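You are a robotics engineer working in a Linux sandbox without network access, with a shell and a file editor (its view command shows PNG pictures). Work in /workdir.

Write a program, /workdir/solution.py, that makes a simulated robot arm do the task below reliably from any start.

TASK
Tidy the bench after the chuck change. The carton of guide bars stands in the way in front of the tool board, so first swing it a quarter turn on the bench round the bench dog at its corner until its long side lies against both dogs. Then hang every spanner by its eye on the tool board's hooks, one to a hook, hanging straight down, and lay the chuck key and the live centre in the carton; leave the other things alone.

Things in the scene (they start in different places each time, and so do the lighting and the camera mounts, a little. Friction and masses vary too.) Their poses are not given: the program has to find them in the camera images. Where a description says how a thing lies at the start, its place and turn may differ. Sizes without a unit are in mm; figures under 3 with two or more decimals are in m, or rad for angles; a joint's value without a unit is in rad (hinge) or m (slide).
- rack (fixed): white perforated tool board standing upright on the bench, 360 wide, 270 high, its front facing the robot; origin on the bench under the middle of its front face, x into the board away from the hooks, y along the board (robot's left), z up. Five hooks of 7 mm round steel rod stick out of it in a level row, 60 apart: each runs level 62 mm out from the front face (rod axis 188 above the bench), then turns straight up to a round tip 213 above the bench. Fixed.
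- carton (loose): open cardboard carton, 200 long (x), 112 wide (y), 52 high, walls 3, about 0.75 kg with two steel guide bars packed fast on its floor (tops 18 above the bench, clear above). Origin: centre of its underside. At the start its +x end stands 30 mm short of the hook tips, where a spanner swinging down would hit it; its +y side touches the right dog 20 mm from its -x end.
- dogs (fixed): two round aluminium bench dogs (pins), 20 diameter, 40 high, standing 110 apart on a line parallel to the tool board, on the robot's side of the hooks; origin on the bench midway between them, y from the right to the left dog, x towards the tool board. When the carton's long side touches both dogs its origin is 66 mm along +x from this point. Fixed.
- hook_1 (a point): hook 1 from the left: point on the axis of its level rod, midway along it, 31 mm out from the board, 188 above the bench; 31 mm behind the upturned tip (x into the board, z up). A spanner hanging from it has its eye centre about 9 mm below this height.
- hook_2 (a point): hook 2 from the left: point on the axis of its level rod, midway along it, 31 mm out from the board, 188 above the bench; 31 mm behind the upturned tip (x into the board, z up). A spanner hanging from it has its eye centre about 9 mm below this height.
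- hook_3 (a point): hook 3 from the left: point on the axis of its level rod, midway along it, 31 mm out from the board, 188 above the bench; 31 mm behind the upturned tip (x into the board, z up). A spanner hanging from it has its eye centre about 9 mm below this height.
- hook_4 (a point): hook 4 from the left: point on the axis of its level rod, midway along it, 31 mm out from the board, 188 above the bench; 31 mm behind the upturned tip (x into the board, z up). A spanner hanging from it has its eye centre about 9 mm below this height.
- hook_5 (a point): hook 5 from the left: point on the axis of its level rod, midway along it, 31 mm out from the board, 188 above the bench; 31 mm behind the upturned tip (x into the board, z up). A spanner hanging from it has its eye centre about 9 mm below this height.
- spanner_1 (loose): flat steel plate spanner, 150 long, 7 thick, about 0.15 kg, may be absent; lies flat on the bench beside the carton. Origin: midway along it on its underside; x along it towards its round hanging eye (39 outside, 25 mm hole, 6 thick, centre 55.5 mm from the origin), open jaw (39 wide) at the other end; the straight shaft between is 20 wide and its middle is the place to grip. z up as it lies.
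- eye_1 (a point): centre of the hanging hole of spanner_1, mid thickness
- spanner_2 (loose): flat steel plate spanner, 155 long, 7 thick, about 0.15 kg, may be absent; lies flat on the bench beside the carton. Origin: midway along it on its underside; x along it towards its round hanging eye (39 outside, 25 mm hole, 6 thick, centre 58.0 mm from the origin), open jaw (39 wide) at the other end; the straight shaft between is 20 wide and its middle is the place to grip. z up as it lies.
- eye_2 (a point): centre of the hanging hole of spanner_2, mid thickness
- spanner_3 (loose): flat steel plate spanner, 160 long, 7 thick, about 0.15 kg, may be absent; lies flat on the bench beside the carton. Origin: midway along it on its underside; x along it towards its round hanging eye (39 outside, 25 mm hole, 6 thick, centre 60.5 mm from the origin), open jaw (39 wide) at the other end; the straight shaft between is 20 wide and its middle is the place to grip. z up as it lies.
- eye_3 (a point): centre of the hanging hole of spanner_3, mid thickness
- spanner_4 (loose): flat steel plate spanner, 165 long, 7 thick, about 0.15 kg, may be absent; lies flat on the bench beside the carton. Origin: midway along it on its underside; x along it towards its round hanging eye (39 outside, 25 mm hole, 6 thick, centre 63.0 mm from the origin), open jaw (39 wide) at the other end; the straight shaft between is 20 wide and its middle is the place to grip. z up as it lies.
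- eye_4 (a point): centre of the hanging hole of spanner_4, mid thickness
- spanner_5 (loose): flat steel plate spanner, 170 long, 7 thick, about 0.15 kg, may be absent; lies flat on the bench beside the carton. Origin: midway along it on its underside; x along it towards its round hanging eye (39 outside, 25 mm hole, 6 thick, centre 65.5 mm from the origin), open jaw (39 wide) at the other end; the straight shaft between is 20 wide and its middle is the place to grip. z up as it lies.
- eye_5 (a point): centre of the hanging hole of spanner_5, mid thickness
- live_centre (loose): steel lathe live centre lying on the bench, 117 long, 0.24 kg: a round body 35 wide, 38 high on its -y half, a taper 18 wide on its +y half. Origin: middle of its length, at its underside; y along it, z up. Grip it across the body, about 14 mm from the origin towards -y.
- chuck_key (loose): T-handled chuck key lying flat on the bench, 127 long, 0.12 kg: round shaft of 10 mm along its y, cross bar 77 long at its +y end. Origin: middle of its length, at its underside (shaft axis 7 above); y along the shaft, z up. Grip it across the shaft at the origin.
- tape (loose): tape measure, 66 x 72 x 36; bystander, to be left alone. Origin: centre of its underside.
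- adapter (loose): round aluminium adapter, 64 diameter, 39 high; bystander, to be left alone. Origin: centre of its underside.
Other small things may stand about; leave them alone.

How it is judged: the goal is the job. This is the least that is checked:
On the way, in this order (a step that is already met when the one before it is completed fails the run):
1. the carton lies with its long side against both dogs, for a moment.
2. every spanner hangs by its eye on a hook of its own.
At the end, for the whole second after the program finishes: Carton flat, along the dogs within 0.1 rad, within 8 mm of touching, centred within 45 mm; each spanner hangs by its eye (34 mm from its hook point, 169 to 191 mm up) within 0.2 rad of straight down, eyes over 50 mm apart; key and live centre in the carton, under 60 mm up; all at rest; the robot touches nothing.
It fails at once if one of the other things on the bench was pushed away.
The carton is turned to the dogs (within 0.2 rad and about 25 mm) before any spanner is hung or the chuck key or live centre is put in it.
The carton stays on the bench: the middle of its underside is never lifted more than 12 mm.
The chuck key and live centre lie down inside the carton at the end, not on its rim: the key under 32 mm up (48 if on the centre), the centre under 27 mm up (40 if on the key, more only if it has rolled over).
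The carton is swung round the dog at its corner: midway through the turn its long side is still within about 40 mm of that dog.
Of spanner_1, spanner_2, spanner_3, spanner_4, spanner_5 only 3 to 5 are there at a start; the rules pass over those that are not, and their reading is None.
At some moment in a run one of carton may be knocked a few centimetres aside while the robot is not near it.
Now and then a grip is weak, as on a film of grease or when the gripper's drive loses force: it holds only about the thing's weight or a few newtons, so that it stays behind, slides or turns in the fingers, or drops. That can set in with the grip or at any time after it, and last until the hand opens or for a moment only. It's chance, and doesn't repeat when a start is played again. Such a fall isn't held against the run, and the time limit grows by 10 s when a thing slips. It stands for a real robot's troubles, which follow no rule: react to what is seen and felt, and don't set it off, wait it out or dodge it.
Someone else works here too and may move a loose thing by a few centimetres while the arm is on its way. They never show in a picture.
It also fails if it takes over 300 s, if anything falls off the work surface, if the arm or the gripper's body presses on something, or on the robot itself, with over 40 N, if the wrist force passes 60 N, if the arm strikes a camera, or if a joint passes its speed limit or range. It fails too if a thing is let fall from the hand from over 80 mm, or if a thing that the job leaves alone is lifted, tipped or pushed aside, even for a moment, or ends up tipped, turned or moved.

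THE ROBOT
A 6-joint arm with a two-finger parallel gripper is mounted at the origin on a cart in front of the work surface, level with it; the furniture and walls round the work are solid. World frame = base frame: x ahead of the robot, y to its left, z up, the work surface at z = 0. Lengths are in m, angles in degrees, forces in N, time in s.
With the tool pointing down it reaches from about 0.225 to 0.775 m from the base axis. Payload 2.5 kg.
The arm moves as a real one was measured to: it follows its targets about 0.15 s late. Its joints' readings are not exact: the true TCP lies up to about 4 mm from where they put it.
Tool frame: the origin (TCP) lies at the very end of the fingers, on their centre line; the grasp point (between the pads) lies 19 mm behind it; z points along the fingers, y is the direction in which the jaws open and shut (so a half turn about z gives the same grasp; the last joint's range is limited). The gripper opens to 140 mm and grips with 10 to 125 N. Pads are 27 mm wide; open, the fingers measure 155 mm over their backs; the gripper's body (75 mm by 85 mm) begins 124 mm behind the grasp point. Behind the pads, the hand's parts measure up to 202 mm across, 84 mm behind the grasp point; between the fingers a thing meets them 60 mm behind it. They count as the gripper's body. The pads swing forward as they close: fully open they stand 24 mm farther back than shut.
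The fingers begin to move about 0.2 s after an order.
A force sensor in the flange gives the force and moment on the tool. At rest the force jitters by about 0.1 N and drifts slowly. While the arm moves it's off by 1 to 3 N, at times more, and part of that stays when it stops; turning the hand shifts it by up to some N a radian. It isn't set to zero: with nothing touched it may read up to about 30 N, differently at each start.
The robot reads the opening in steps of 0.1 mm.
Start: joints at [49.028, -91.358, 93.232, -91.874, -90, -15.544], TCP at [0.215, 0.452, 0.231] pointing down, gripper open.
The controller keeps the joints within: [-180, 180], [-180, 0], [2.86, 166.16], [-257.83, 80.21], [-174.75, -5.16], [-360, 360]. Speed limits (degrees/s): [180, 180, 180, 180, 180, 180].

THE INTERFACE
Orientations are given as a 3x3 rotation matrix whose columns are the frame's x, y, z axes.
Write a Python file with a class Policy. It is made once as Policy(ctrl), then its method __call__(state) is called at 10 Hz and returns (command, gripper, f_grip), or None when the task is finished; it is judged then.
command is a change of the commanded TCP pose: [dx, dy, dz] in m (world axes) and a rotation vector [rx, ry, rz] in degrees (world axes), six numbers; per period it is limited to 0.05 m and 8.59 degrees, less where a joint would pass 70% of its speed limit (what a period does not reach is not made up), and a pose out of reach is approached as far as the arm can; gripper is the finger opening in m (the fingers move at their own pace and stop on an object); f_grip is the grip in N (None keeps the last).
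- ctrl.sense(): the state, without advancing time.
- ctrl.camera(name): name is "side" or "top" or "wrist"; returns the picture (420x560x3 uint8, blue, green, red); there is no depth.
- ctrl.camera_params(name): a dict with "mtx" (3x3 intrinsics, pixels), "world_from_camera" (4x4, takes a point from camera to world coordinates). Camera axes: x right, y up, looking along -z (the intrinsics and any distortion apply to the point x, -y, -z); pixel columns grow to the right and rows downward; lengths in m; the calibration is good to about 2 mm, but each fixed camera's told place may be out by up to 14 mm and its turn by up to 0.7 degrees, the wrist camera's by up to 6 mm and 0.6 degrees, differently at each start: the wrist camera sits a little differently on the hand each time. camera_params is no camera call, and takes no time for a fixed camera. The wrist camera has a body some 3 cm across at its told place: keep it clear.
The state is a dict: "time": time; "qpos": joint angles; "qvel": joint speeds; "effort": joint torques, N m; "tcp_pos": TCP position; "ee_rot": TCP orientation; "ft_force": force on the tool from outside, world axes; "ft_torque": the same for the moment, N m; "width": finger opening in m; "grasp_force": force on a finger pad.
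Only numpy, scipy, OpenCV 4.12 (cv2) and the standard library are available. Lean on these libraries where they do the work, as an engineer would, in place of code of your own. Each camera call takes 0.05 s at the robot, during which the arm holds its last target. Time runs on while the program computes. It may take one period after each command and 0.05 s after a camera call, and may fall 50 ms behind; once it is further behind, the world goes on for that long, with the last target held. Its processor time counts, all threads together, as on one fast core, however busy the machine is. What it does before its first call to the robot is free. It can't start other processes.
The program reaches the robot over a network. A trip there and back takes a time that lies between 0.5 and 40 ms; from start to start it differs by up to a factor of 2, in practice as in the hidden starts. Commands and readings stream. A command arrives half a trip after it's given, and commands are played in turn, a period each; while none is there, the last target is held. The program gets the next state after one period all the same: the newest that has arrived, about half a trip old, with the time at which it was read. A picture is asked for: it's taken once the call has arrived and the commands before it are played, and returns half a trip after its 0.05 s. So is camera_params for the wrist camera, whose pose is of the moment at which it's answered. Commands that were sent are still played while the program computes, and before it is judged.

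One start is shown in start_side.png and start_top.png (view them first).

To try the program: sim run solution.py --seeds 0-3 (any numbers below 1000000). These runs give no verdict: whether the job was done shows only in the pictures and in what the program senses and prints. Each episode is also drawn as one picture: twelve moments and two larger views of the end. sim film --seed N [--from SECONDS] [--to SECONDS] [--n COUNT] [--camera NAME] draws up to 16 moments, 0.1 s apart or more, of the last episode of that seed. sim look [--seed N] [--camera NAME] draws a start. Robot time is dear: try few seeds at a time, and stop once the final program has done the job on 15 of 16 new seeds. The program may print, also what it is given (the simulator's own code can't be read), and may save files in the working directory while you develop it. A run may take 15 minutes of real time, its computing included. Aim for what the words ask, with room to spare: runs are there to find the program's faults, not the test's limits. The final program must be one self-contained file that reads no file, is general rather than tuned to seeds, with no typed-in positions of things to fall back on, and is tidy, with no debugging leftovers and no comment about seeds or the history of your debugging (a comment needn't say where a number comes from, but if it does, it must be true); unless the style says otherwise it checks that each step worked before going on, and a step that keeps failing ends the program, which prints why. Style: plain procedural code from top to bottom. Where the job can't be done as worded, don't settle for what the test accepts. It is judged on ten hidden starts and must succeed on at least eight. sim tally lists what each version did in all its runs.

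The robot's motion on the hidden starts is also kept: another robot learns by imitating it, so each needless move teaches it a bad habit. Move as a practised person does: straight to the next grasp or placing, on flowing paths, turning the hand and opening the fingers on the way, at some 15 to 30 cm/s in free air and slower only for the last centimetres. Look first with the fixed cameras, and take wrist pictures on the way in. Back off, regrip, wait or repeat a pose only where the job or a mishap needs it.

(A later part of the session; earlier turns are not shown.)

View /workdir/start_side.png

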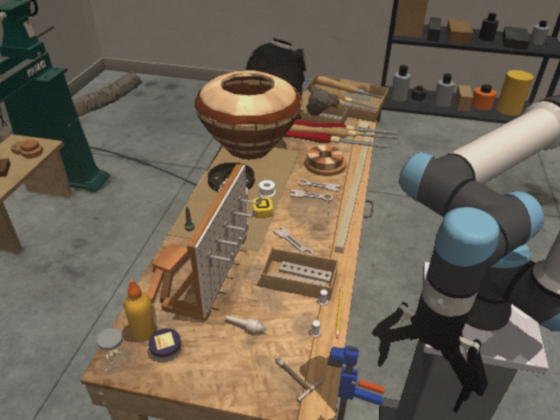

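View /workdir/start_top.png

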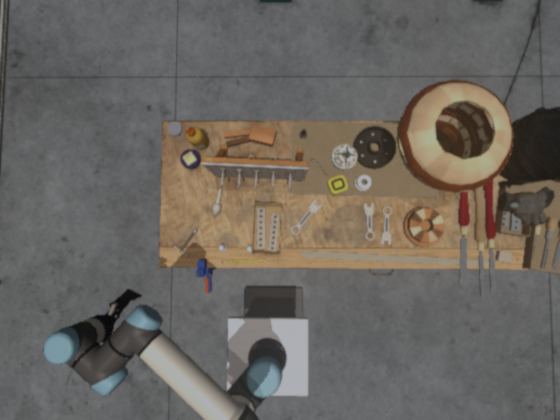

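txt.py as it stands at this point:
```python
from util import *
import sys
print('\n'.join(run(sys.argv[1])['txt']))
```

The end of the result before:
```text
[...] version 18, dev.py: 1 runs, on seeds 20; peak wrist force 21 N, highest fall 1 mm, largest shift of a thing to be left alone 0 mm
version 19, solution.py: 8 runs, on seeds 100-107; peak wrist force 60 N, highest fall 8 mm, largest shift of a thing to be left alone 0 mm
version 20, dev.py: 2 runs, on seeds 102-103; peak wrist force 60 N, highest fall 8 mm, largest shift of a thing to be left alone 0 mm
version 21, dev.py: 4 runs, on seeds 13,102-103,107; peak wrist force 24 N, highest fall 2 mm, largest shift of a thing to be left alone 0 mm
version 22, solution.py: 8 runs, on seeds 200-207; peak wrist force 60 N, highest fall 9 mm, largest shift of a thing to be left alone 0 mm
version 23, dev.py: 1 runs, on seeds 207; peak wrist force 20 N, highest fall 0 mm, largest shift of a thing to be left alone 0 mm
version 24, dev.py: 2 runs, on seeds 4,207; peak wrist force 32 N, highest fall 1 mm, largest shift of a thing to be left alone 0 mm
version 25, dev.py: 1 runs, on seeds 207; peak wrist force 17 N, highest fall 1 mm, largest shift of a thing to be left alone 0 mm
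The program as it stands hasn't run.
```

```bash
cd /workdir && sed -n 350,446p solution.py; sed -n 760,1080p solution.py
```

```bash
cd /workdir && sed -n 1080,1480p solution.py
```

```bash
cd /workdir && python3 txt.py 207 | tail -50
```

```text
    def pixels(change, offset=0.0):
        change = change * scale
        m = base @ matrix(change)
        return project(view, (edges[:, 0] + offset + edges[:, 3] * (length + change[6])) @ m[:3, :3].T + m[:3, 3])

    def misses(change):
        return ((pixels(change) - found) * normal).sum(1)[usable]

    def residuals(change):
        miss = misses(change) / (0.2 * reach)
        return np.r_[np.sign(miss) * np.sqrt(np.log1p(miss ** 2)), change]

    change = np.zeros(7)
    for reach in reaches:
        at = pixels(change)
        normal = (pixels(change, edges[:, 1] * MM) - at)[:, ::-1] * [1, -1]
        normal /= np.linalg.norm(normal, axis=1, keepdims=True) + 1e-9
        normal *= np.sign(((pixels(change, edges[:, 2] * MM) - at) * normal).sum(1, keepdims=True))
        steps = np.arange(-reach - 0.5, reach + 0.6, 0.5)
        across = at[:, None] + normal[:, None] * steps[:, None]
        strength = slope(colours_at(view, across))
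        rows, peak = np.arange(len(at)), (strength * np.exp(-0.7 * (steps / reach) ** 2))[:, 2:-2].argmax(1) + 2
        window = peak[:, None] + np.arange(-2, 3)
        weight = np.maximum(strength[rows[:, None], window] - 0.5 * strength[rows, peak, None], 1e-6)
        found = at + normal * ((weight * steps[window]).sum(1) / weight.sum(1))[:, None]
        inside = ((across > 0) & (across < np.array(view.image.shape[1::-1]) - 1)).all((1, 2))
        usable = inside & (strength[rows, peak] > 2)
        change = least_squares(residuals, change, method="lm", ftol=1e-3, max_nfev=80).x
    hits = usable.copy()
    hits[usable] = abs(misses(change)) < 0.8
    return hits, compose(guess, change * scale), length + change[6] * scale[6]


def metal_slope(colours):
    """From metal outwards to wood, or to darker metal."""
    return -np.gradient(colours[..., 0] - 0.45 * colours[..., 2], axis=1) * is_visible(colours).all(1, keepdims=True)


def black_slope(colours):
    """From a black finger outwards to anything lighter."""
    light = colours.max(2)
    from_black = np.roll(light, 7, axis=1) < np.minimum(light.min(1, keepdims=True) + 25, 110)
    from_black[:, :7] = True
    return np.gradient(light, axis=1) * from_black


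def fit_spanner(view, guess, slack, length, length_slack=1e-6, reaches=(4, 2)):
    """Fit the edges whose side faces are hidden, as those are sharp: (quality up to 1, pose, length)."""
    sight = local(guess, view.camera[:3, 3]) - SPANNER_EDGES[:, 0] - SPANNER_EDGES[:, 3] * length
    sharp = (sight * SPANNER_EDGES[:, 2]).sum(1) < 0.08 * abs(sight[:, 2])
    eye = SPANNER_EDGES[:, 0, 2] < SPANNER_EDGES[:, 0, 2].max()
    used = sharp | ~eye & (abs(SPANNER_EDGES[:, 0, 1]) < 5 * MM)
    hits, spanner, length = fit_outline(view, SPANNER_EDGES[used], guess, slack, metal_slope, reaches,
                                        length, length_slack)
    return 0.6 * hits[eye[used]].mean() + 0.4 * hits[~eye[used]].mean(), spanner, length


def rod_contrast(view, rack):
    """How clearly all five hooks show as light lines."""
    x, y, side = np.meshgrid(np.linspace(-55, -15, 9) * MM, HOOK_YS, np.array([0, -9, 9]) * MM)
    points = place(rack, np.stack([x, y + side, 0 * x + ROD_Z], -1))
    light = lightness(colours_at(view, project(view, points.reshape(-1, 3, 3)))).reshape(x.shape)
    return np.clip(np.median(light[..., 0] - light[..., 1:].max(2), axis=1), -0.1, 0.15).sum()


# ---------------------------------------------------------------- the cameras

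def hand_matrix(state):
    m = np.eye(4)
    m[:3, :3], m[:3, 3] = state["ee_rot"], state["tcp_pos"]
    return m @ FLIP


def hand_spheres(opening):
    """Spheres (x, y, z, radius) round the fingers, the camera, the gripper's body and the wrist."""
    half = opening / 2 / MM
    finger = [(0, half + 2, 12, 15), (0, half + 8, 40, 18), (0, half + 12, 70, 22),
              (0, 42 + half / 2, 105, 24), (0, 42 + half / 4, 140, 26)]
    return np.vstack([finger, np.multiply(finger, (1, -1, 1, 1)), (67, 0, 223, 22), (0, 0, 165, 46),
                      (0, 0, 200, 46), (0, 0, 235, 46), (0, 0, 280, 50), (0, 0, 340, 65)]) * MM


def hide(view, frame, spheres):
    """Blank out what spheres, given in a frame, cover in a picture."""
    centres = place(frame, spheres[:, :3])
    radii = spheres[:, 3] * view.intrinsics[0, 0] / np.linalg.norm(centres - view.camera[:3, 3], axis=1)
    for pixel, radius in zip(project(view, centres).round().astype(int), radii):
        cv2.circle(view.image, pixel.tolist(), int(radius) + 1, HIDDEN, cv2.FILLED)


def top_view(robot):
    """A top picture with the arm blanked out."""
    image, params = robot.ctrl.camera("top"), robot.ctrl.camera_params("top")
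    view = make_view(image, params["mtx"], matrix(robot.top_shift) @ params["world_from_camera"] @ FLIP)
    hide(view, pose_of(hand_matrix(robot.state)), hand_spheres(robot.state["width"]))
    base, shoulder, elbow = robot.state["qpos"][:3]
    forearm = compose(pose(z=0.1625, yaw=base, pitch=-shoulder), pose(0.425, pitch=-elbow))

def first_approach(robot):
    """Set off for the carton, and on the way tie the wrist camera to the hand and the top camera to the arm."""
    calibrated = calibrate_wrist(robot)
    path = curve(robot.target, wall_grip(robot) + pose(z=0.13))
    yield from follow(robot, path[:15])
    if not (calibrate_wrist(robot) or calibrated):
        raise StepFailed("the wrist camera does not see the fingertips")
    for leg in (path[15:18], path[18:21], path[21:]):
        yield from follow(robot, leg)
        view = wrist_view(robot)
        near, far = track(view, CARTON, robot.carton, 0.1), track(top_view(robot), CARTON, robot.carton, 0.09)
        if near is not None and far is not None and refine_match(view, CARTON, near)[0] > 0.8:
            robot.carton = far
            shift_top_camera(robot, near - far)
            return
    raise StepFailed("the wrist camera does not see the carton")


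# ---------------------------------------------------------------- the carton

def right_dog(robot):
    return place(robot.dogs, (0, -0.055, 0))


def outside_carton(carton, points):
    """How far points lie outside the carton's outline; negative inside."""
    x, y, _ = np.moveaxis(local(carton, points), -1, 0)
    return box(x, y, 0, 0, 0.2, 0.112)


def finger_room(robot, carton, hand, opening):
    """Least distance of the open fingers from the carton's walls and from the dogs."""
    corners = [(x, side * (opening / 2 + y), z) for x in (-PAD_HALF, 0, PAD_HALF) for side in (-1, 1)
               for z, thickness in ((0, 0.008), (0.025, 0.011), (0.048, 0.02)) for y in np.linspace(0, thickness, 4)]
    points = place(hand, corners)
    points = points[points[:, 2] < robot.bench + 0.055]
    x, y, _ = local(robot.dogs, points).T / MM
    walls = abs(outside_carton(carton, points) + 1.5 * MM) - 1.5 * MM
    return np.min(np.r_[walls, dogs_shape(x, y) * MM], initial=1)


def swing_path(robot, seat):
    """Carton poses round the right dog, ending 2 mm off the dogs and `seat` to the left of their middle."""
    dog = right_dog(robot)
    start, end = local(robot.carton, dog), np.array([-0.055 - seat, 0.068, 0])
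    turn = wrap(robot.dogs[3] + 90 - robot.carton[3])
    return [compose(pose(*dog, robot.carton[3] + share * turn),
                    pose(*-(start + (end - start) * np.clip([2.2 * share - 0.4, 4 * share, 0], 0, 1))))
            for share in np.linspace(0, 1, 25)]


def wall_grip(robot):
    """Hand pose on the carton's long wall, clear of the dogs all along the swing and of tools that have fallen in.

    Where that leaves little room the fingers take only the top of the wall, above the dogs.
    """
    dogs = place(robot.dogs, [(0, -0.055, 0), (0, 0.055, 0)])
    x, y, _ = np.vstack([local(carton, dogs) for carton in swing_path(robot, robot.seat)]).T
    places = sorted(np.linspace(-0.06, 0.06, 31), key=abs)

    def room(along):
        return min(0.015, box(x, y, along, 0.07, 2 * PAD_HALF, 0.03).min() - 0.01)

    if robot.fallen_in:
        along = max(places, key=lambda along: cdist([(along, 0.04)], np.vstack(robot.fallen_in)).min())
    else:
        along = max(places, key=room)
    height = 43.5 * MM if robot.fallen_in or room(along) < 9 * MM else 33 * MM
    return turned_near(compose(robot.carton, pose(along, 54.5 * MM, robot.bench + height)), 45)


def is_seated(robot, leeway=0.032):
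    """Whether the carton lies against both dogs, no more than the leeway off their middle."""
    x, y, _, yaw, _, _ = relative(robot.dogs, robot.carton)
    return 0.057 < x < 0.0705 and abs(y) < leeway and abs(yaw - 90) < 3.5


def look_at_carton(robot):
    view = wrist_view(robot)
    carton = track(view, CARTON, robot.carton, 0.08)
    if carton is None:
        carton = track(view, CARTON, compose(robot.dogs, pose(0.08, -0.06, yaw=50)), 0.12, 80)
    if carton is None:
        carton = track(top_view(robot), CARTON, compose(robot.dogs, pose(0.08, -0.06, yaw=50)), 0.12, 80)
    if carton is None:
        robot.lost_at = robot.carton
        raise Mishap("the carton is not seen")
    return carton


def check_carton(robot, view, least=0.88):
    """Whether a picture shows the carton clearly; if it has been knocked aside, note where to."""
    carton = track(view, CARTON, robot.carton, 0.09)
    if carton is None or refine_match(view, CARTON, carton)[0] < least:
        return False
    if gap(carton, robot.carton) > 0.01 or abs(carton[3] - robot.carton[3]) > 4.5:
        robot.carton = carton
    return True


def swing_carton(robot):
    """Take the carton by its wall, lead it round the right dog and press it against both dogs."""
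    if robot.lost_at is not None:
        yield from look_down_at(robot, robot.carton)
        robot.carton, robot.lost_at = look_at_carton(robot), None
    robot.opening = WALL_OPENING
    yield from follow(robot, route(robot, wall_grip(robot) + pose(z=0.07), (0, 0, 0.04)))
    for height in (0.04, 0.0):
        carton = look_at_carton(robot)
        moved = gap(carton, robot.carton) > (0.012 if height else 0.006)
        if not (moved or robot.top_is_tied):
            shift_top_camera(robot, carton - robot.carton)
        robot.carton, robot.top_is_tied = carton, True
        grip = wall_grip(robot)
        if moved:
            yield from move(robot, grip + pose(z=0.045), 0.15)
        yield from move(robot, grip + pose(z=height), 0.1)
    yield from hold(robot, 2)
    yield from close_on(robot, 3 * MM, 60)
    robot.guarded = True

    path, on_carton = swing_path(robot, robot.seat), relative(robot.carton, grip)
    try:
        yield from carry(robot, [compose(carton, on_carton) for carton in path], 0.1, 45)
        yield from hold(robot, 2)
    finally:
        robot.carton = compose(robot.target, relative(on_carton, pose())) * [1, 1, 0, 1, 0, 0]

    yield from let_go(robot, 8 * MM)                      # a loose wall can settle against both dogs
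    away = matrix(robot.dogs)[:3, 0]
    for _ in range(14):
        yield from step(robot, robot.target - pose(*away * 1.2 * MM))
        pressed = robot.force @ away > 8
        if pressed:
            break
    halt(robot, away * MM)
    robot.opening = WALL_OPENING
    yield from hold(robot, 2)
    yield from move(robot, robot.target + pose(z=0.07), 0.18)
    robot.carton = look_at_carton(robot)
    if not is_seated(robot):
        raise Mishap("the carton does not lie against the dogs")
    if pressed:                                           # the carton now shows exactly where the dogs stand
        robot.dogs = compose(robot.dogs, pose(relative(robot.dogs, robot.carton)[0] - 0.066))


def keep_carton_seated(robot):
    if not is_seated(robot):
        print(f"{robot.state['time']:.1f} s: the carton has been knocked aside")
        lost_at, robot.lost_at = robot.lost_at, None
        yield from attempt(robot, "putting the carton back", swing_carton)
        robot.lost_at = lost_at


def mind_the_carton(robot):
    """Before a grip: if the carton has just been knocked aside, put it back while the hand is still empty."""
    if check_carton(robot, top_view(robot)) and not is_seated(robot):
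        hand, opening = robot.target, robot.opening
        yield from keep_carton_seated(robot)
        robot.opening = opening
        yield from follow(robot, route(robot, hand))


# ---------------------------------------------------------------- picking up a spanner

def lies_flat(robot, spanner):
    return abs(spanner[2] - robot.bench) < 4.5 * MM and abs(spanner[4]) < 2.5 and abs(spanner[5]) < 8


def room_from_spanners(spanners, points):
    """Least distance of some points from the spanners, seen from above."""
    return min((spanner_shape(*local(spanner, points).T[:2] / MM).min() * MM for spanner in spanners), default=1)


def fingertips(hand, opening):
    return place(hand, list(product((-PAD_HALF, 0, PAD_HALF), (-opening / 2 - 8 * MM, opening / 2 + 8 * MM), [0])))


def find_fallen_spanner(robot, view):
    """The spanner that was lost, which may lie on the carton or on another; None if it is not seen."""
    def best_fit(places, pitches):
        fits = [fit_spanner(view, guess + pose(pitch=pitch), pose(5 * MM, 5 * MM, 15 * MM, 3, 10, 3), robot.length,
                            reaches=(8, 8, 4, 2)) for _, guess in places for pitch in pitches]
        fits = [(quality, spanner) for quality, spanner, _ in fits if quality > 0.6 and is_new(robot, spanner)]
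        return max(fits, key=lambda fit: fit[0])[1] if fits else None

    spanner = best_fit(search(view, SPANNER, robot.lost_at, 0.13, count=5), [0])
    if spanner is None:
        places = [found for z in (0, 0.022, 0.048)
                  for found in search_by_edges(view, SPANNER, robot.lost_at + pose(z=z), 0.13, count=4)]
        spanner = best_fit(places, (0, -22, 22))
    return spanner


def is_new(robot, spanner):
    return all(gap(spanner, other) > 0.02 or abs(wrap(spanner[3] - other[3])) > 15 for other in robot.spanners)


def next_spanner(robot):
    """The spanner to take next: one that was lost, else the nearest to the rack."""
    top = top_view(robot)
    check_carton(robot, top)
    if robot.lost_at is not None:
        for spanner in find_spanners(robot, top):
            outline = outline_of(SPANNER, spanner)
            if room_from_spanners(robot.spanners, outline) > 0 and outside_carton(robot.carton, outline).min() > 0:
                return spanner
        spanner = find_fallen_spanner(robot, wrist_view(robot)) if robot.target[2] < 0.13 else None
        if spanner is None:
            spanner = find_fallen_spanner(robot, (yield from look_down_at(robot, robot.lost_at)))
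        if spanner is not None:
            return spanner
        top = top_view(robot)
    scores = [refine_match(top, SPANNER, spanner)[0] for spanner in robot.spanners]
    if robot.lost_at is not None or min(scores, default=0) < SPANNER.least:
        robot.spanners = find_spanners(robot, top) or robot.spanners
    if not robot.spanners:
        raise Mishap("a spanner is missing")
    yield from keep_carton_seated(robot)
    return min(robot.spanners, key=lambda spanner: gap(spanner, robot.rack))


def choose_spanner_grip(robot, spanner):
    """The hand's pose on the shaft, camera over the eye and pads just off the bench.

    The hand leans towards the eye as far as there is room: it then has to tip less at the hook.
    None if there is no room for any grip.
    """
    for margin, opening in ((MARGIN, SPANNER_OPENING), (MARGIN / 3, 27 * MM)):
        for along, lean in product(np.array([0, -12, 12, -22, 22]) * MM, range(20, -46, -5)):
            height = 1.0 * MM + PAD_HALF * abs(np.sin(np.radians(lean)))
            on_spanner = pose(along - 7 * MM * np.tanh(lean / 15), 0, height, pitch=-lean)
            grip = compose(spanner, on_spanner)
            if (on_spanner[0] > 0.062 - robot.length / 2 - 0.3 * MM * max(lean, 0) and within_reach(grip)
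                    and finger_room(robot, robot.carton, grip, opening) > margin / 3
                    and (margin < MARGIN or room_from_spanners(robot.spanners, fingertips(grip, opening)) > 4 * MM)
                    and clearance(robot, [grip + pose(z=z) for z in (0, 0.03, 0.06)]) > margin):
                robot.opening = opening
                return on_spanner
    return None


def drag_clear(robot, spanner):
    """Put a corner of the shut fingers in a spanner's eye and pull it to the free bench beside the carton."""
    robot.opening = 0.0
    eye, free = eye_of(robot, spanner), place(robot.dogs, (0.06, -0.21, 0))
    eye[2] = max(eye[2] - MM, robot.bench + 2 * MM)
    for yaw, pitch in product((0, -25, 25, -50, 50, -90, 90), (35, 50)):
        hand = compose(pose(*eye, yaw, pitch), pose(PAD_HALF))
        path = curve(hand, hand + pose(y=free[1] - eye[1]), hand + pose(*(free - eye)[:2]))
        way_in = compose(hand, pose(z=0.07)) + pose(z=0.015)
        if (within_reach(hand) and clearance(robot, [way_in, *path]) > 3 * MM
                and min(finger_room(robot, robot.carton, p, 0) for p in [way_in, *path]) > 0):
            break
    else:
        raise StepFailed("a spanner lies where the hand cannot get at it")
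    yield from follow(robot, route(robot, way_in, (-0.02, 0, 0.03)))
    yield from move(robot, hand + pose(z=0.012), 0.1)
    yield from hold(robot, 3)
    yield from set_down(robot, hand, 0.007, 4)
    yield from follow(robot, path + robot.target - hand, 0.1)
    robot.lost_at = pose(*free[:2], robot.bench)
    raise Mishap("the spanner had to be pulled clear first")


def measure_spanner(robot, view, guess, length_known):
    """Pose of a lying spanner, or None; its apparent size gives its height as the arm reads it."""
    if not lies_flat(robot, guess):
        quality, spanner, _ = fit_spanner(view, guess, pose(4 * MM, 4 * MM, 5 * MM, 2, 4, 2), robot.length,
                                          reaches=(8, 4, 2))
        return spanner if quality > 0.6 else None
    level = pose(*guess[:2], robot.bench, guess[3])
    rough = track(view, SPANNER, level)
    if rough is None:
        rough = level
    quality, rough, length = fit_spanner(view, rough, pose(4 * MM, 3 * MM, 0.1 * MM, 2, 0.05, 0.05),
                                         SPANNER_LENGTHS.mean(), 8 * MM, (7, 4, 2))
    if quality > 0.6 and not length_known:
        robot.length = SPANNER_LENGTHS[abs(SPANNER_LENGTHS - length).argmin()]
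    quality, spanner, _ = fit_spanner(view, rough, pose(3 * MM, 3 * MM, 3 * MM, 2, 0.05, 0.05), robot.length)
    return spanner if quality > 0.6 and lies_flat(robot, spanner) else None


def pick_spanner(robot, spanner):
    """Grip and lift a spanner, correcting the way in from three wrist pictures; gives its pose in the hand."""
    undisturbed = robot.lost_at is None
    robot.opening, robot.lost_at = SPANNER_OPENING, pose(*spanner[:2], robot.bench)
    robot.spanners = [other for other in robot.spanners if other is not spanner]
    on_spanner = choose_spanner_grip(robot, spanner)
    if on_spanner is None:
        yield from drag_clear(robot, spanner)
    grip = turned_near(compose(spanner, on_spanner), robot.target[3] / 2)
    yield from follow(robot, route(robot, grip + pose(z=0.06)))
    if undisturbed:
        yield from mind_the_carton(robot)
    sightings = 0
    for height, speed, leeway in ((0.03, 0.1, 0.012), (0.009, 0.06, 0.008), (0.009, 0.06, 0.004)):
        seen = measure_spanner(robot, wrist_view(robot), spanner, sightings == 2)
        if seen is not None:
            moved, spanner, sightings = gap(seen, spanner) > leeway, seen, sightings + 1
            if moved:
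                on_spanner = choose_spanner_grip(robot, spanner)
            if on_spanner is None:
                raise Mishap("there is no room to grip the spanner")
            grip = turned_near(compose(spanner, on_spanner), grip[3])
            if moved:
                yield from move(robot, grip + pose(z=height + 0.015), 0.15)
        if robot.target[2] > grip[2] + height + 4 * MM:
            yield from move(robot, grip + pose(z=height), speed)
    if seen is None:
        raise Mishap("the wrist camera does not see the spanner")
    if lies_flat(robot, spanner) and room_from_spanners(robot.spanners, fingertips(grip, robot.opening)) > 3 * MM:
        robot.heights.append(spanner[2])
        robot.bench = np.median(robot.heights)
        yield from set_down(robot, grip + pose(z=0.6 * (robot.bench - spanner[2])))
    else:
        yield from set_down(robot, grip - pose(z=3 * MM), 0.007, 4)
    yield from close_on(robot, 20 * MM, 50)
    in_hand = relative(robot.target, spanner) * [1, 0, 1, 0, 1, 0]
    yield from lift(robot, 0.04)
```

```text
    yield from lift(robot, 0.04)
    return in_hand


# ---------------------------------------------------------------- hanging a spanner

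def spanner_in_hand(robot, view, in_hand):
    """Measure how the spanner sits in the fingers, where it can only slide and pitch; None if not seen."""
    def fit(change):
        return fit_spanner(view, compose(compose(view.hand, in_hand), change), pose(4 * MM, MM, 1.5 * MM, 1, 4, 0.5),
                           robot.length, reaches=(8, 4, 2))

    best = fit(pose())
    if best[0] < 0.6:
        changes = [compose(pose(pitch=pitch), pose(slide))
                   for pitch in range(-60, 61, 15) for slide in (-0.014, 0, 0.014)]
        best = max(map(fit, changes), key=lambda found: found[0])
    return relative(view.hand, best[1]) if best[0] > 0.5 else None


def measure_rack(robot, view):
    """Fit the bare hooks, which shine as light lines, in a wrist picture."""
    shine = -400 * cv2.Laplacian(cv2.GaussianBlur(lightness(np.maximum(view.image, 0)), None, 2.2), -1)
    view = make_view(shine, view.intrinsics, view.camera)
    turns = (-2, -1, 0, 1, 2)
    shifts = np.mgrid[-18:19:2, -18:19:2, 0:1].reshape(3, -1).T * MM
    level = pose(*robot.rack[:2], robot.bench, robot.rack[3])
    points = np.array([place(level + pose(yaw=turn), HOOK_LINES[:, 0]) for turn in turns])[:, None] + shifts[:, None]
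    score = colours_at(view, project(view, points.reshape(-1, len(HOOK_LINES), 3))).clip(0, 12).sum(1)
    turn, shift = divmod(score.argmax(), len(shifts))
    hits, rack, _ = fit_outline(view, HOOK_LINES, level + pose(*shifts[shift], turns[turn]),
                                pose(4 * MM, 3 * MM, 3 * MM, 1, 0.1, 0.2), lambda light: light, (4, 3, 2))
    if hits.mean() > 0.65:
        robot.rack, robot.dogs[3], robot.rack_is_measured = rack, rack[3], True


def upturn(robot, hook):
    """The frame at the bend of a hook."""
    return compose(robot.rack, pose(-HOOK_OUT, HOOK_YS[hook], ROD_Z))


def eye_of(robot, spanner):
    return place(spanner, (robot.length / 2 - EYE_RADIUS, 0, 3 * MM))


def hand_for_eye(robot, hook, in_hand, beyond, height, slant):
    """Hand pose that puts the eye so many mm beyond and above the hook's bend, with the spanner at a slant."""
    slant = np.clip(slant, in_hand[4] - 12, in_hand[4] + MOST_TIP)
    eye = matrix(upturn(robot, hook)) @ matrix(pose(beyond * MM, 0, height * MM, pitch=slant))
    return pose_of(eye @ np.linalg.inv(matrix(pose(*eye_of(robot, in_hand), pitch=in_hand[4]))))


def is_hanging(robot, view, hook):
    """Whether a spanner's dark stripe, with light shaft beside and above it, shows under a hook."""
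    stripe = np.array([[(x, y, 3.5) for y in (0, -7.2, 7.2)] + [(-23, 0, 3.5)] for x in range(-35, -76, -5)]) * MM
    swings = np.mgrid[-45:21:5, -14:15:2].reshape(2, -1).T
    turns = Rotation.from_euler("YZ", swings * [-1, 1] - [90, 0], degrees=True).as_matrix()
    eyes = np.mgrid[5:58:4, -4:5:2, -9:-8].reshape(3, -1).T * MM
    points = (stripe.reshape(-1, 3) @ turns.transpose(0, 2, 1))[:, None] + eyes[:, None]
    colours = colours_at(view, project(view, place(upturn(robot, hook), points.reshape(-1, stripe.size // 3, 3))))
    light = lightness(colours).reshape(-1, len(stripe), 4)
    contrast = (light[..., 1:].min(2) - light[..., 0]) * is_visible(colours).reshape(light.shape).all(2)
    return np.median(contrast, axis=1).max() > 0.25


def put_eye_over_tip(robot, hook, in_hand):
    """Line the eye up above the hook's tip and lower it until the tip is seen to stand through it."""
    for _ in range(2):
        for eye in ((-15, 50, 20), (0, 42, 20)):
            yield from move(robot, hand_for_eye(robot, hook, in_hand, *eye), 0.07)
            view = wrist_view(robot)
            in_hand = spanner_in_hand(robot, view, in_hand)
            if in_hand is None or not -55 < in_hand[4] < 45:
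                raise Mishap("the spanner has turned in the fingers")
            if not (robot.hung and robot.rack_is_measured):
                measure_rack(robot, view)
        if not robot.rack_is_measured:
            raise Mishap("the wrist camera does not see the hooks")
        way_down = [(0, 37, 20), (0, 14, 23), (0.5, 7, 33)]
        yield from follow(robot, [hand_for_eye(robot, hook, in_hand, *eye) for eye in way_down], 0.065, 45)
        view = wrist_view(robot)
        now = spanner_in_hand(robot, view, in_hand)
        if now is not None:
            x, y, z = local(upturn(robot, hook), place(view.hand, eye_of(robot, now)))
            if np.linalg.norm(eye_of(robot, now) - eye_of(robot, in_hand)) < 5 * MM:
                return in_hand
            in_hand = now
            if np.hypot(x, y) < HOLE_RADIUS and z < TIP_Z - ROD_Z:
                return in_hand
        yield from move(robot, robot.target + pose(z=0.05), 0.08)
    raise Mishap("the eye does not go over the hook")


def spanners_remain(robot):
    """Whether there is more to hang; once all that were counted hang, the bench is checked for others."""
    if len(robot.hung) == robot.spanner_count < len(HOOK_YS):
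        robot.spanners = find_spanners(robot, top_view(robot), 8)
        robot.spanner_count += bool(robot.spanners)
    return len(robot.hung) < robot.spanner_count


def hang_spanner(robot):
    """Take the next spanner to the leftmost hook that is needed, so that later ones do not pass it: gives the hook."""
    free = [hook for hook in range(len(HOOK_YS)) if hook not in robot.hung]
    hook = free[len(robot.hung) - robot.spanner_count]
    if robot.may_hang:
        robot.may_hang = False
        view = yield from look_from(robot, compose(upturn(robot, hook), pose(-0.08, 0, -0.03, pitch=58)))
        if is_hanging(robot, view, hook):
            return hook
    spanner = yield from next_spanner(robot)
    in_hand = yield from pick_spanner(robot, spanner)
    load = [(*place(in_hand, (x, 0, 0)), EYE_RADIUS) for x in (-0.065, 0.065)]
    yield from carry(robot, route(robot, hand_for_eye(robot, hook, in_hand, -35, 52, 20), (-0.03, 0, 0), load))
    robot.may_hang = True
    in_hand = yield from put_eye_over_tip(robot, hook, in_hand)

    upright = min(88, MOST_TIP + in_hand[4])
    round_bend = curve((0.5, 7, 33), (2, 0, 47), (10, 0, min(60, upright)), (20, -2, upright))
    with suppress(Mishap):                                # from here on the hook catches a spanner that slips
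        yield from follow(robot, [hand_for_eye(robot, hook, in_hand, *eye) for eye in round_bend], 0.12, 50)
        yield from move(robot, hand_for_eye(robot, hook, in_hand, 24, -7.5, upright), 0.04)
        yield from hold(robot, 3)
    robot.lost_at = pose(*robot.target[:2], robot.bench)
    yield from let_go(robot, SPANNER_OPENING)
    yield from move(robot, compose(robot.target, pose(z=0.05)), 0.13)
    if not is_hanging(robot, wrist_view(robot), hook):
        raise Mishap("the spanner does not hang on its hook")
    return hook


# ---------------------------------------------------------------- the chuck key and the live centre

def tool_grip(tool, along, yaw=90, lean=0):
    return pose(0, along, tool.grip_height + PAD_HALF * abs(np.sin(np.radians(lean))), yaw, lean)


def is_in_the_way(robot, tool, path):
    """Whether the carton would sweep a tool along, or end too near for the fingers to take it."""
    lying = robot.tools[tool.name]
    return (min(outside_carton(carton, outline_of(tool.model, lying)).min() for carton in path) < 3 * MM
            or all(finger_room(robot, path[-1], compose(lying, tool_grip(tool, along)), width + 0.014) < 6 * MM
                   for along, width in tool.grips))


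def shift_aside(robot, top, tool, path):
    """The shortest shift that takes a tool to bare bench well clear of the carton's sweep."""
    lying = robot.tools[tool.name]
    shifts = np.mgrid[-0.2:0.2:0.01, -0.05:0.2:0.01, 0:1].reshape(3, -1).T
    shifts = shifts[np.linalg.norm(shifts, axis=1).argsort()]
    points = place(lying, np.r_[tool.model.points[::3], [(x, 0, 0) for x in (-0.04, 0.04)]]) + shifts[:, None]
    grey = greyness(colours_at(top, project(top, points)))
    x, y, _ = np.moveaxis(local(lying, points), -1, 0) / MM
    bare = (abs(grey - np.median(grey)) < 0.25) | (tool.model.shape(x, y) < 10)
    clear = np.min([outside_carton(carton, points).min(1) for carton in path], axis=0) > 0.015
    others = np.vstack([outline_of(other.model, robot.tools[other.name]) for other in TOOLS if other is not tool])
    for i in np.flatnonzero(clear & (bare.mean(1) > 0.985)):
        grip = compose(lying + pose(*shifts[i]), tool_grip(tool, 0))
        if (cdist(points[i, :, :2], others[:, :2]).min() > 0.02 and within_reach(grip)
                and clearance(robot, [grip]) > 0.03):
            return pose(*shifts[i])
    raise StepFailed(f"the {tool.name} is in the carton's way and there is no room for it")


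def plan_swing(robot, top):
    """Choose where along the dogs the carton ends; gives the tools that have to make way, with their shifts."""
    def in_the_way(seat):
        return [tool for tool in TOOLS if is_in_the_way(robot, tool, swing_path(robot, seat))]

    robot.seat = min((-0.01, -0.018, -0.025), key=lambda seat: len(in_the_way(seat)))
    return [(tool, shift_aside(robot, top, tool, swing_path(robot, robot.seat))) for tool in in_the_way(robot.seat)]


def packed_pose(robot, tool, end):
    """A tool's place in the carton, above any that has fallen in; end is 1 or -1 for the two mirrored layouts."""
    floor = robot.bench + (0.014 if robot.fallen_in else 0)
    return compose(robot.carton, tool.in_carton * [end, 1, 1, end, 1, 1]) + pose(z=floor)


def metal_on_rim(robot, view):
    """The points of the carton's rim across which something of steel lies."""
    x, y = np.mgrid[-0.0985:0.099:0.001, -0.0545:0.055:0.001].reshape(2, -1)
    rim = place(robot.carton, np.c_[x, y, 0 * x + 0.052 + robot.bench][(abs(x) > 0.098) | (abs(y) > 0.054)])
    rim = rim[dogs_shape(*local(robot.dogs, rim).T[:2] / MM) > 14]
    bars = place(robot.carton, CARTON.points[CARTON.distance < -3 * MM])
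    on_rim, on_bars = (colours_at(view, project(view, points[None]))[0] for points in (rim, bars))
    if not is_visible(on_rim).any() or not is_visible(on_bars).any():
        return rim[:0]
    card, steel = (np.median(greyness(colours[is_visible(colours)])) for colours in (on_rim, on_bars))
    covered = is_visible(on_rim) & (greyness(on_rim) > 0.25 * card + 0.75 * steel)
    return rim[covered & (covered.sum() > 4)]


def see_tool(robot, view, tool, guess, reach=0.06, turn=40):
    """A tool that lies on the bench near a guess; None if it is not seen."""
    lying = track(view, tool.model, pose(*guess[:2], robot.bench, guess[3]), reach, turn)
    if lying is None or outside_carton(robot.carton, outline_of(tool.model, lying)).min() < -5 * MM:
        return None
    return lying


def find_lost_tool(robot, tool):
    """Look for a tool after a mishap and note where it lies; False if it has come to lie inside the carton."""
    lying = see_tool(robot, wrist_view(robot), tool, robot.lost_at, 0.12, 180)
    if lying is None:
        lying = see_tool(robot, top_view(robot), tool, robot.lost_at, 0.2, 180)
    if lying is None:
        view = yield from look_down_at(robot, robot.lost_at)
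        lying = see_tool(robot, view, tool, robot.lost_at, 0.16, 180)
    if lying is None:
        rim = metal_on_rim(robot, view)
        around = robot.carton + pose(z=0.035 if len(rim) else BAR_TOP)
        places = [found for score, found in search_by_edges(view, tool.model, around, (0.09, 0.13), count=8)
                  if score > 0.2]
        if len(rim):
            places = [p for p in places if cdist(outline_of(tool.model, p)[:, :2], rim[:, :2]).min() < 4 * MM]
        if not places or outside_carton(robot.carton, robot.lost_at[:3]) > 0.1:
            raise Mishap(f"the {tool.name} is not seen")
        if not len(rim):
            robot.fallen_in.append(local(robot.carton, outline_of(tool.model, places[0]))[:, :2])
            return False
        lying = places[0]
        lying[2] = robot.bench + (0.024 if outside_carton(robot.carton, lying[:3]) < 0 else 0.01)
    robot.tools[tool.name] = lying
    return True


def choose_tool_grip(robot, tool, best_yaw):
    """(hand's pose on the tool, the tool's width there): upright and at the best place if there is room."""
    lying = robot.tools[tool.name]
    for margin, play in ((MARGIN, 0.026), (MARGIN, 0.014), (MARGIN / 3, 0.008)):
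        for yaw, lean, (along, width) in product((best_yaw, -best_yaw), (0, 10, -10, 20, -20, 30, -30), tool.grips):
            robot.opening, on_tool = width + play, tool_grip(tool, along, yaw, lean)
            grip = compose(lying, on_tool)
            if (within_reach(grip) and finger_room(robot, robot.carton, grip, robot.opening) > margin / 4
                    and clearance(robot, [grip + pose(z=z) for z in (0, 0.04, 0.08)]) > margin):
                return on_tool, width
    raise StepFailed(f"the {tool.name} lies where the hand cannot get at it")


def pick_tool(robot, tool, yaw):
    """Grip and lift a tool, with the hand at this yaw to it if there is room; gives the hand's pose on the tool."""
    lying = robot.lost_at = robot.tools[tool.name]
    on_tool, width = choose_tool_grip(robot, tool, yaw)
    grip = turned_near(compose(lying, on_tool), np.clip(robot.target[3] / 2 - 45, -90, 0))
    yield from follow(robot, route(robot, grip + pose(z=0.08)))
    if robot.hung:
        yield from mind_the_carton(robot)
    sightings = 0
    for height, speed in ((0.05, 0.1), (0.028, 0.08), (0.006, 0.08)):
        seen = see_tool(robot, wrist_view(robot), tool, lying)
        if seen is not None:
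            moved, lying, sightings = gap(seen, lying) > 0.01, seen, sightings + 1
            robot.tools[tool.name] = lying
            if moved:
                on_tool, width = choose_tool_grip(robot, tool, on_tool[3])
            grip = turned_near(compose(lying, on_tool), np.clip(grip[3], -150, 150))
            if moved:
                yield from move(robot, grip + pose(z=0.06), 0.15)
        elif not sightings and height < 0.05 and lying[2] < robot.bench + 5 * MM:
            raise Mishap(f"the wrist camera does not see the {tool.name}")
        yield from move(robot, grip + pose(z=height), speed)
    yield from set_down(robot, grip)
    yield from close_on(robot, width, 25)
    yield from lift(robot, 0.045)
    return on_tool


def lay_down(robot, hand):
    yield from move(robot, hand + pose(z=0.006), 0.09)
    yield from set_down(robot, hand)
    robot.lost_at = pose(*hand[:2], robot.bench)
    yield from let_go(robot, robot.state["width"] + 0.015)
    yield from move(robot, robot.target + pose(z=0.08), 0.2)


def move_tool_aside(robot, tool, goal):
    """Set a tool down on the bench outside the carton's sweep."""
    if robot.lost_at is not None and not (yield from find_lost_tool(robot, tool)):
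        raise StepFailed(f"the {tool.name} fell into the carton before it was turned")
    on_tool = yield from pick_tool(robot, tool, min((90, -90), key=lambda yaw: abs(wrap(goal[3] + yaw))))
    hand = turned_near(compose(goal, on_tool), np.clip(robot.target[3], -135, 135))
    hand[2] = robot.taken_from[2]
    yield from follow(robot, curve(robot.target, hand + pose(z=0.08), hand + pose(z=0.03)), 0.2)
    yield from lay_down(robot, hand)
    lying = see_tool(robot, wrist_view(robot), tool, goal)
    if lying is None or gap(lying, goal) > 0.02:
        raise Mishap(f"the {tool.name} does not lie where it was put")
    robot.tools[tool.name], robot.lost_at = lying, None


def bring_over_carton(robot, tool, on_tool, end):
    """Carry a tool to just above its place, sighting the carton on the way; gives the hand's pose at the place."""
    def sight_carton():
        view, metal = wrist_view(robot), tool.model.points[tool.model.distance < 0]
        hide(view, compose(view.hand, relative(on_tool, pose())), np.c_[metal, np.full(len(metal), 4 * MM)])
        return check_carton(robot, view, 0.78)

    planned = turned_near(compose(packed_pose(robot, tool, end), on_tool), np.clip(robot.target[3], -135, 135))
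    path = route(robot, planned + pose(z=0.055), (0, 0, 0.04))
    yield from carry(robot, path[:19])
    sighted = sight_carton()
    if is_seated(robot, LATE_LEEWAY):
        yield from follow(robot, path[19:])
        sighted = sighted or sight_carton()
    if not sighted:
        yield from move(robot, robot.target + pose(*place(pose(yaw=planned[3]), (-0.11, 0, 0.04))))
        yield from hold(robot, 3)
        sighted = sight_carton()
    if not (sighted and is_seated(robot, LATE_LEEWAY)):
        raise Mishap("the carton is not seen at the dogs")
    hand = turned_near(compose(packed_pose(robot, tool, end), on_tool), planned[3])
    if gap(hand, robot.target) > 3 * MM:
        yield from move(robot, hand + pose(z=0.055), 0.15)
    return hand


def pack_tool(robot, tool, end):
    """Pick a tool up and lay it on the guide bars."""
    if robot.lost_at is None:
        top = top_view(robot)
        check_carton(robot, top)
        known = robot.tools[tool.name]
        seen = see_tool(robot, top, tool, known)
        robot.tools[tool.name] = pose(*known[:2], robot.bench, known[3]) if seen is None else seen
    elif not (yield from find_lost_tool(robot, tool)):
        robot.lost_at = None
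        return
    yield from keep_carton_seated(robot)
    camera_first = 90 if wrap(-90 - packed_pose(robot, tool, end)[3]) > 0 else -90
    on_tool = yield from pick_tool(robot, tool, camera_first)
    yield from lay_down(robot, (yield from bring_over_carton(robot, tool, on_tool, end)))
    if len(metal_on_rim(robot, wrist_view(robot))):
        raise Mishap(f"the {tool.name} lies on the carton's rim")
    robot.lost_at = None


# ---------------------------------------------------------------- the job

def start_robot(ctrl):
    """Everything the program knows about the arm and the bench."""
    state, wrist = ctrl.sense(), ctrl.camera_params("wrist")
    hand = pose_of(hand_matrix(state))
    return SimpleNamespace(
        ctrl=ctrl, state=state,
        # motion: the last targets, the smoothed pose sent to the arm, and the force beyond the sensor's offset
        target=hand, recent=[hand] * 4, sent=hand, guarded=True, free_force=state["ft_force"], force=np.zeros(3),
        # gripper: an opening under held_width means the load is gone; lost_at is where to look after a mishap
        opening=state["width"], grip=60, held_width=0, taken_from=None, lost_at=None,
        # cameras
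        intrinsics=wrist["mtx"], mount=np.linalg.inv(matrix(hand)) @ wrist["world_from_camera"] @ FLIP,
        top_shift=pose(), top_is_tied=False,
        # fixed things: bench is its height as the arm reads it, the median of the heights measured so far
        bench=0.0, heights=[], rack=None, rack_is_measured=False, dogs=None,
        # loose things: length is that of the spanner being handled, hung lists the hooks in use
        carton=None, seat=0.0, tools={}, fallen_in=[],
        spanners=[], spanner_count=0, length=SPANNER_LENGTHS.mean(), hung=[], may_hang=False)


def last_look(robot):
    """Come to rest upright over the carton and see that it still lies against the dogs."""
    if robot.lost_at is not None:
        yield from look_down_at(robot, robot.carton)
    yield from move(robot, robot.target * [1, 1, 1, 1, 0, 0])
    yield from hold(robot, 4)
    robot.carton, robot.lost_at = look_at_carton(robot), None
    if not is_seated(robot, LATE_LEEWAY):
        yield from keep_carton_seated(robot)
        yield from hold(robot, 4)


def tidy_bench(ctrl):
    robot = start_robot(ctrl)
    try:
        in_the_way = plan_swing(robot, survey(robot))
        yield from first_approach(robot)
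        for tool, shift in in_the_way:
            yield from attempt(robot, f"moving the {tool.name} aside", move_tool_aside, tool,
                               robot.tools[tool.name] + shift)
        yield from attempt(robot, "swinging the carton", swing_carton)

        while spanners_remain(robot):
            robot.hung.append((yield from attempt(robot, "hanging a spanner", hang_spanner)))
            robot.lost_at, robot.may_hang = None, False

        end = min((1, -1), key=lambda end: sum(abs(wrap(packed_pose(robot, tool, end)[3] - robot.tools[tool.name][3]))
                                               for tool in TOOLS))
        for tool in TOOLS:
            yield from attempt(robot, f"packing the {tool.name}", pack_tool, tool, end)
        yield from attempt(robot, "the last look", last_look)
        print(f"Done: {len(robot.hung)} spanners hung, chuck key and live centre in the carton.")
    except (StepFailed, Mishap) as failure:
        print(f"Stopped at {robot.state['time']:.1f} s: {failure}")


class Policy:
    def __init__(self, ctrl):
        self.job = tidy_bench(ctrl)

    def __call__(self, state):
        return next(self.job, None)
```

```text
58.4 v48 is_hanging <hang_spanner True
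58.4 v49 find_all <find_spanners ()
58.4 v50 track <check_carton [494.7  79.6   0.   90.    0.    0. ]
58.4 v50 check_carton <pack_tool True
58.4 v50 track <see_tool [441.3 340.5   1.6 -84.1   0.    0. ]
58.4 v50 see_tool <pack_tool [441.3 340.5   1.6 -84.1   0.    0. ]
58.4 v50 is_seated <keep_carton_seated True
58.4 v50 choose_tool_grip <pick_tool ([  0.    0.    1.5 -90.    0.    0. ], 0.0100)
61.4 v51 track <check_carton [495.4  78.1   0.   90.6   0.    0. ]
61.4 v51 check_carton <mind_the_carton True
61.4 v51 is_seated <mind_the_carton True
61.4 v52 track <see_tool [442.  339.8   1.6 -84.1   0.    0. ]
61.4 v52 see_tool <pick_tool [442.  339.8   1.6 -84.1   0.    0. ]
61.9 v53 track <see_tool [442.  340.5   1.6 -83.4   0.    0. ]
61.9 v53 see_tool <pick_tool [442.  340.5   1.6 -83.4   0.    0. ]
62.2 v54 track <see_tool [442.  340.5   1.6 -84.1   0.    0. ]
62.2 v54 see_tool <pick_tool [442.  340.5   1.6 -84.1   0.    0. ]
65.2 v55 track <check_carton [494.7  77.4   0.   90.    0.    0. ]
65.2 v55 check_carton <sight_carton True
65.2 v55 is_seated <bring_over_carton True
65.4 v55 is_seated <bring_over_carton True
67.5 v57 track <check_carton None
67.5 v57 check_carton <pack_tool False
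67.5 v57 track <see_tool [638.  193.2   1.6 -44.7   0.    0. ]
67.5 v57 see_tool <pack_tool [638.  193.2   1.6 -44.7   0.    0. ]
67.5 v57 is_seated <keep_carton_seated True
67.5 v57 choose_tool_grip <pick_tool ([  0.  -24.   11.8 -90.  -30.    0. ], 0.0350)
68.8 v58 track <check_carton None
68.8 v58 check_carton <mind_the_carton False
68.8 v59 track <see_tool [638.  191.    1.6 -45.6   0.    0. ]
68.8 v59 see_tool <pick_tool [638.  191.    1.6 -45.6   0.    0. ]
69.3 v60 track <see_tool [637.3 191.    1.6 -44.7   0.    0. ]
69.3 v60 see_tool <pick_tool [637.3 191.    1.6 -44.7   0.    0. ]
69.7 v61 track <see_tool [637.3 191.    1.6 -45.6   0.    0. ]
69.7 v61 see_tool <pick_tool [637.3 191.    1.6 -45.6   0.    0. ]
72.3 v62 track <check_carton [493.9  76.6   0.   89.4   0.    0. ]
72.3 v62 check_carton <sight_carton True
72.3 v62 is_seated <bring_over_carton True
72.6 v62 is_seated <bring_over_carton True
75.2 v64 track <see_tool None
75.2 v64 see_tool <find_lost_tool None
75.2 v65 track <see_tool None
75.2 v65 see_tool <find_lost_tool None
77.0 v66 track <check_carton [495.4  78.1   0.   89.4   0.    0. ]
77.0 v66 check_carton <look_down_at True
77.0 v66 track <see_tool None
77.0 v66 see_tool <find_lost_tool None
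77.0 v66 search_by_edges <find_lost_tool ((0.5786437, [495.2  59.9  18.    4.2   0.    0. ]), (0.43204483, [471.2  61.9  18.  179.4   0.    0. ]), (0.41541263, [ 519.2   59.9   18.  -175.8    0.     0. ]), (0.40961438, [465.2  99.9  18.    8.9   0.    0. ]), (0.36082417, [ 521.2   91.9   18.  -171.1    0.     0. ]), (0.33358657, [ 471.2  105.9   18.  -161.6    0.     0. ]), (0.3304968, [497.2  95.9  18.    8.9   0.    0. ]), (0.21234211, [461.2  59.9  18.   -5.3   0.    0. ]))
78.0 v67 track <look_at_carton [495.4  78.1   0.   89.4   0.    0. ]
78.0 v67 is_seated <last_look True
```

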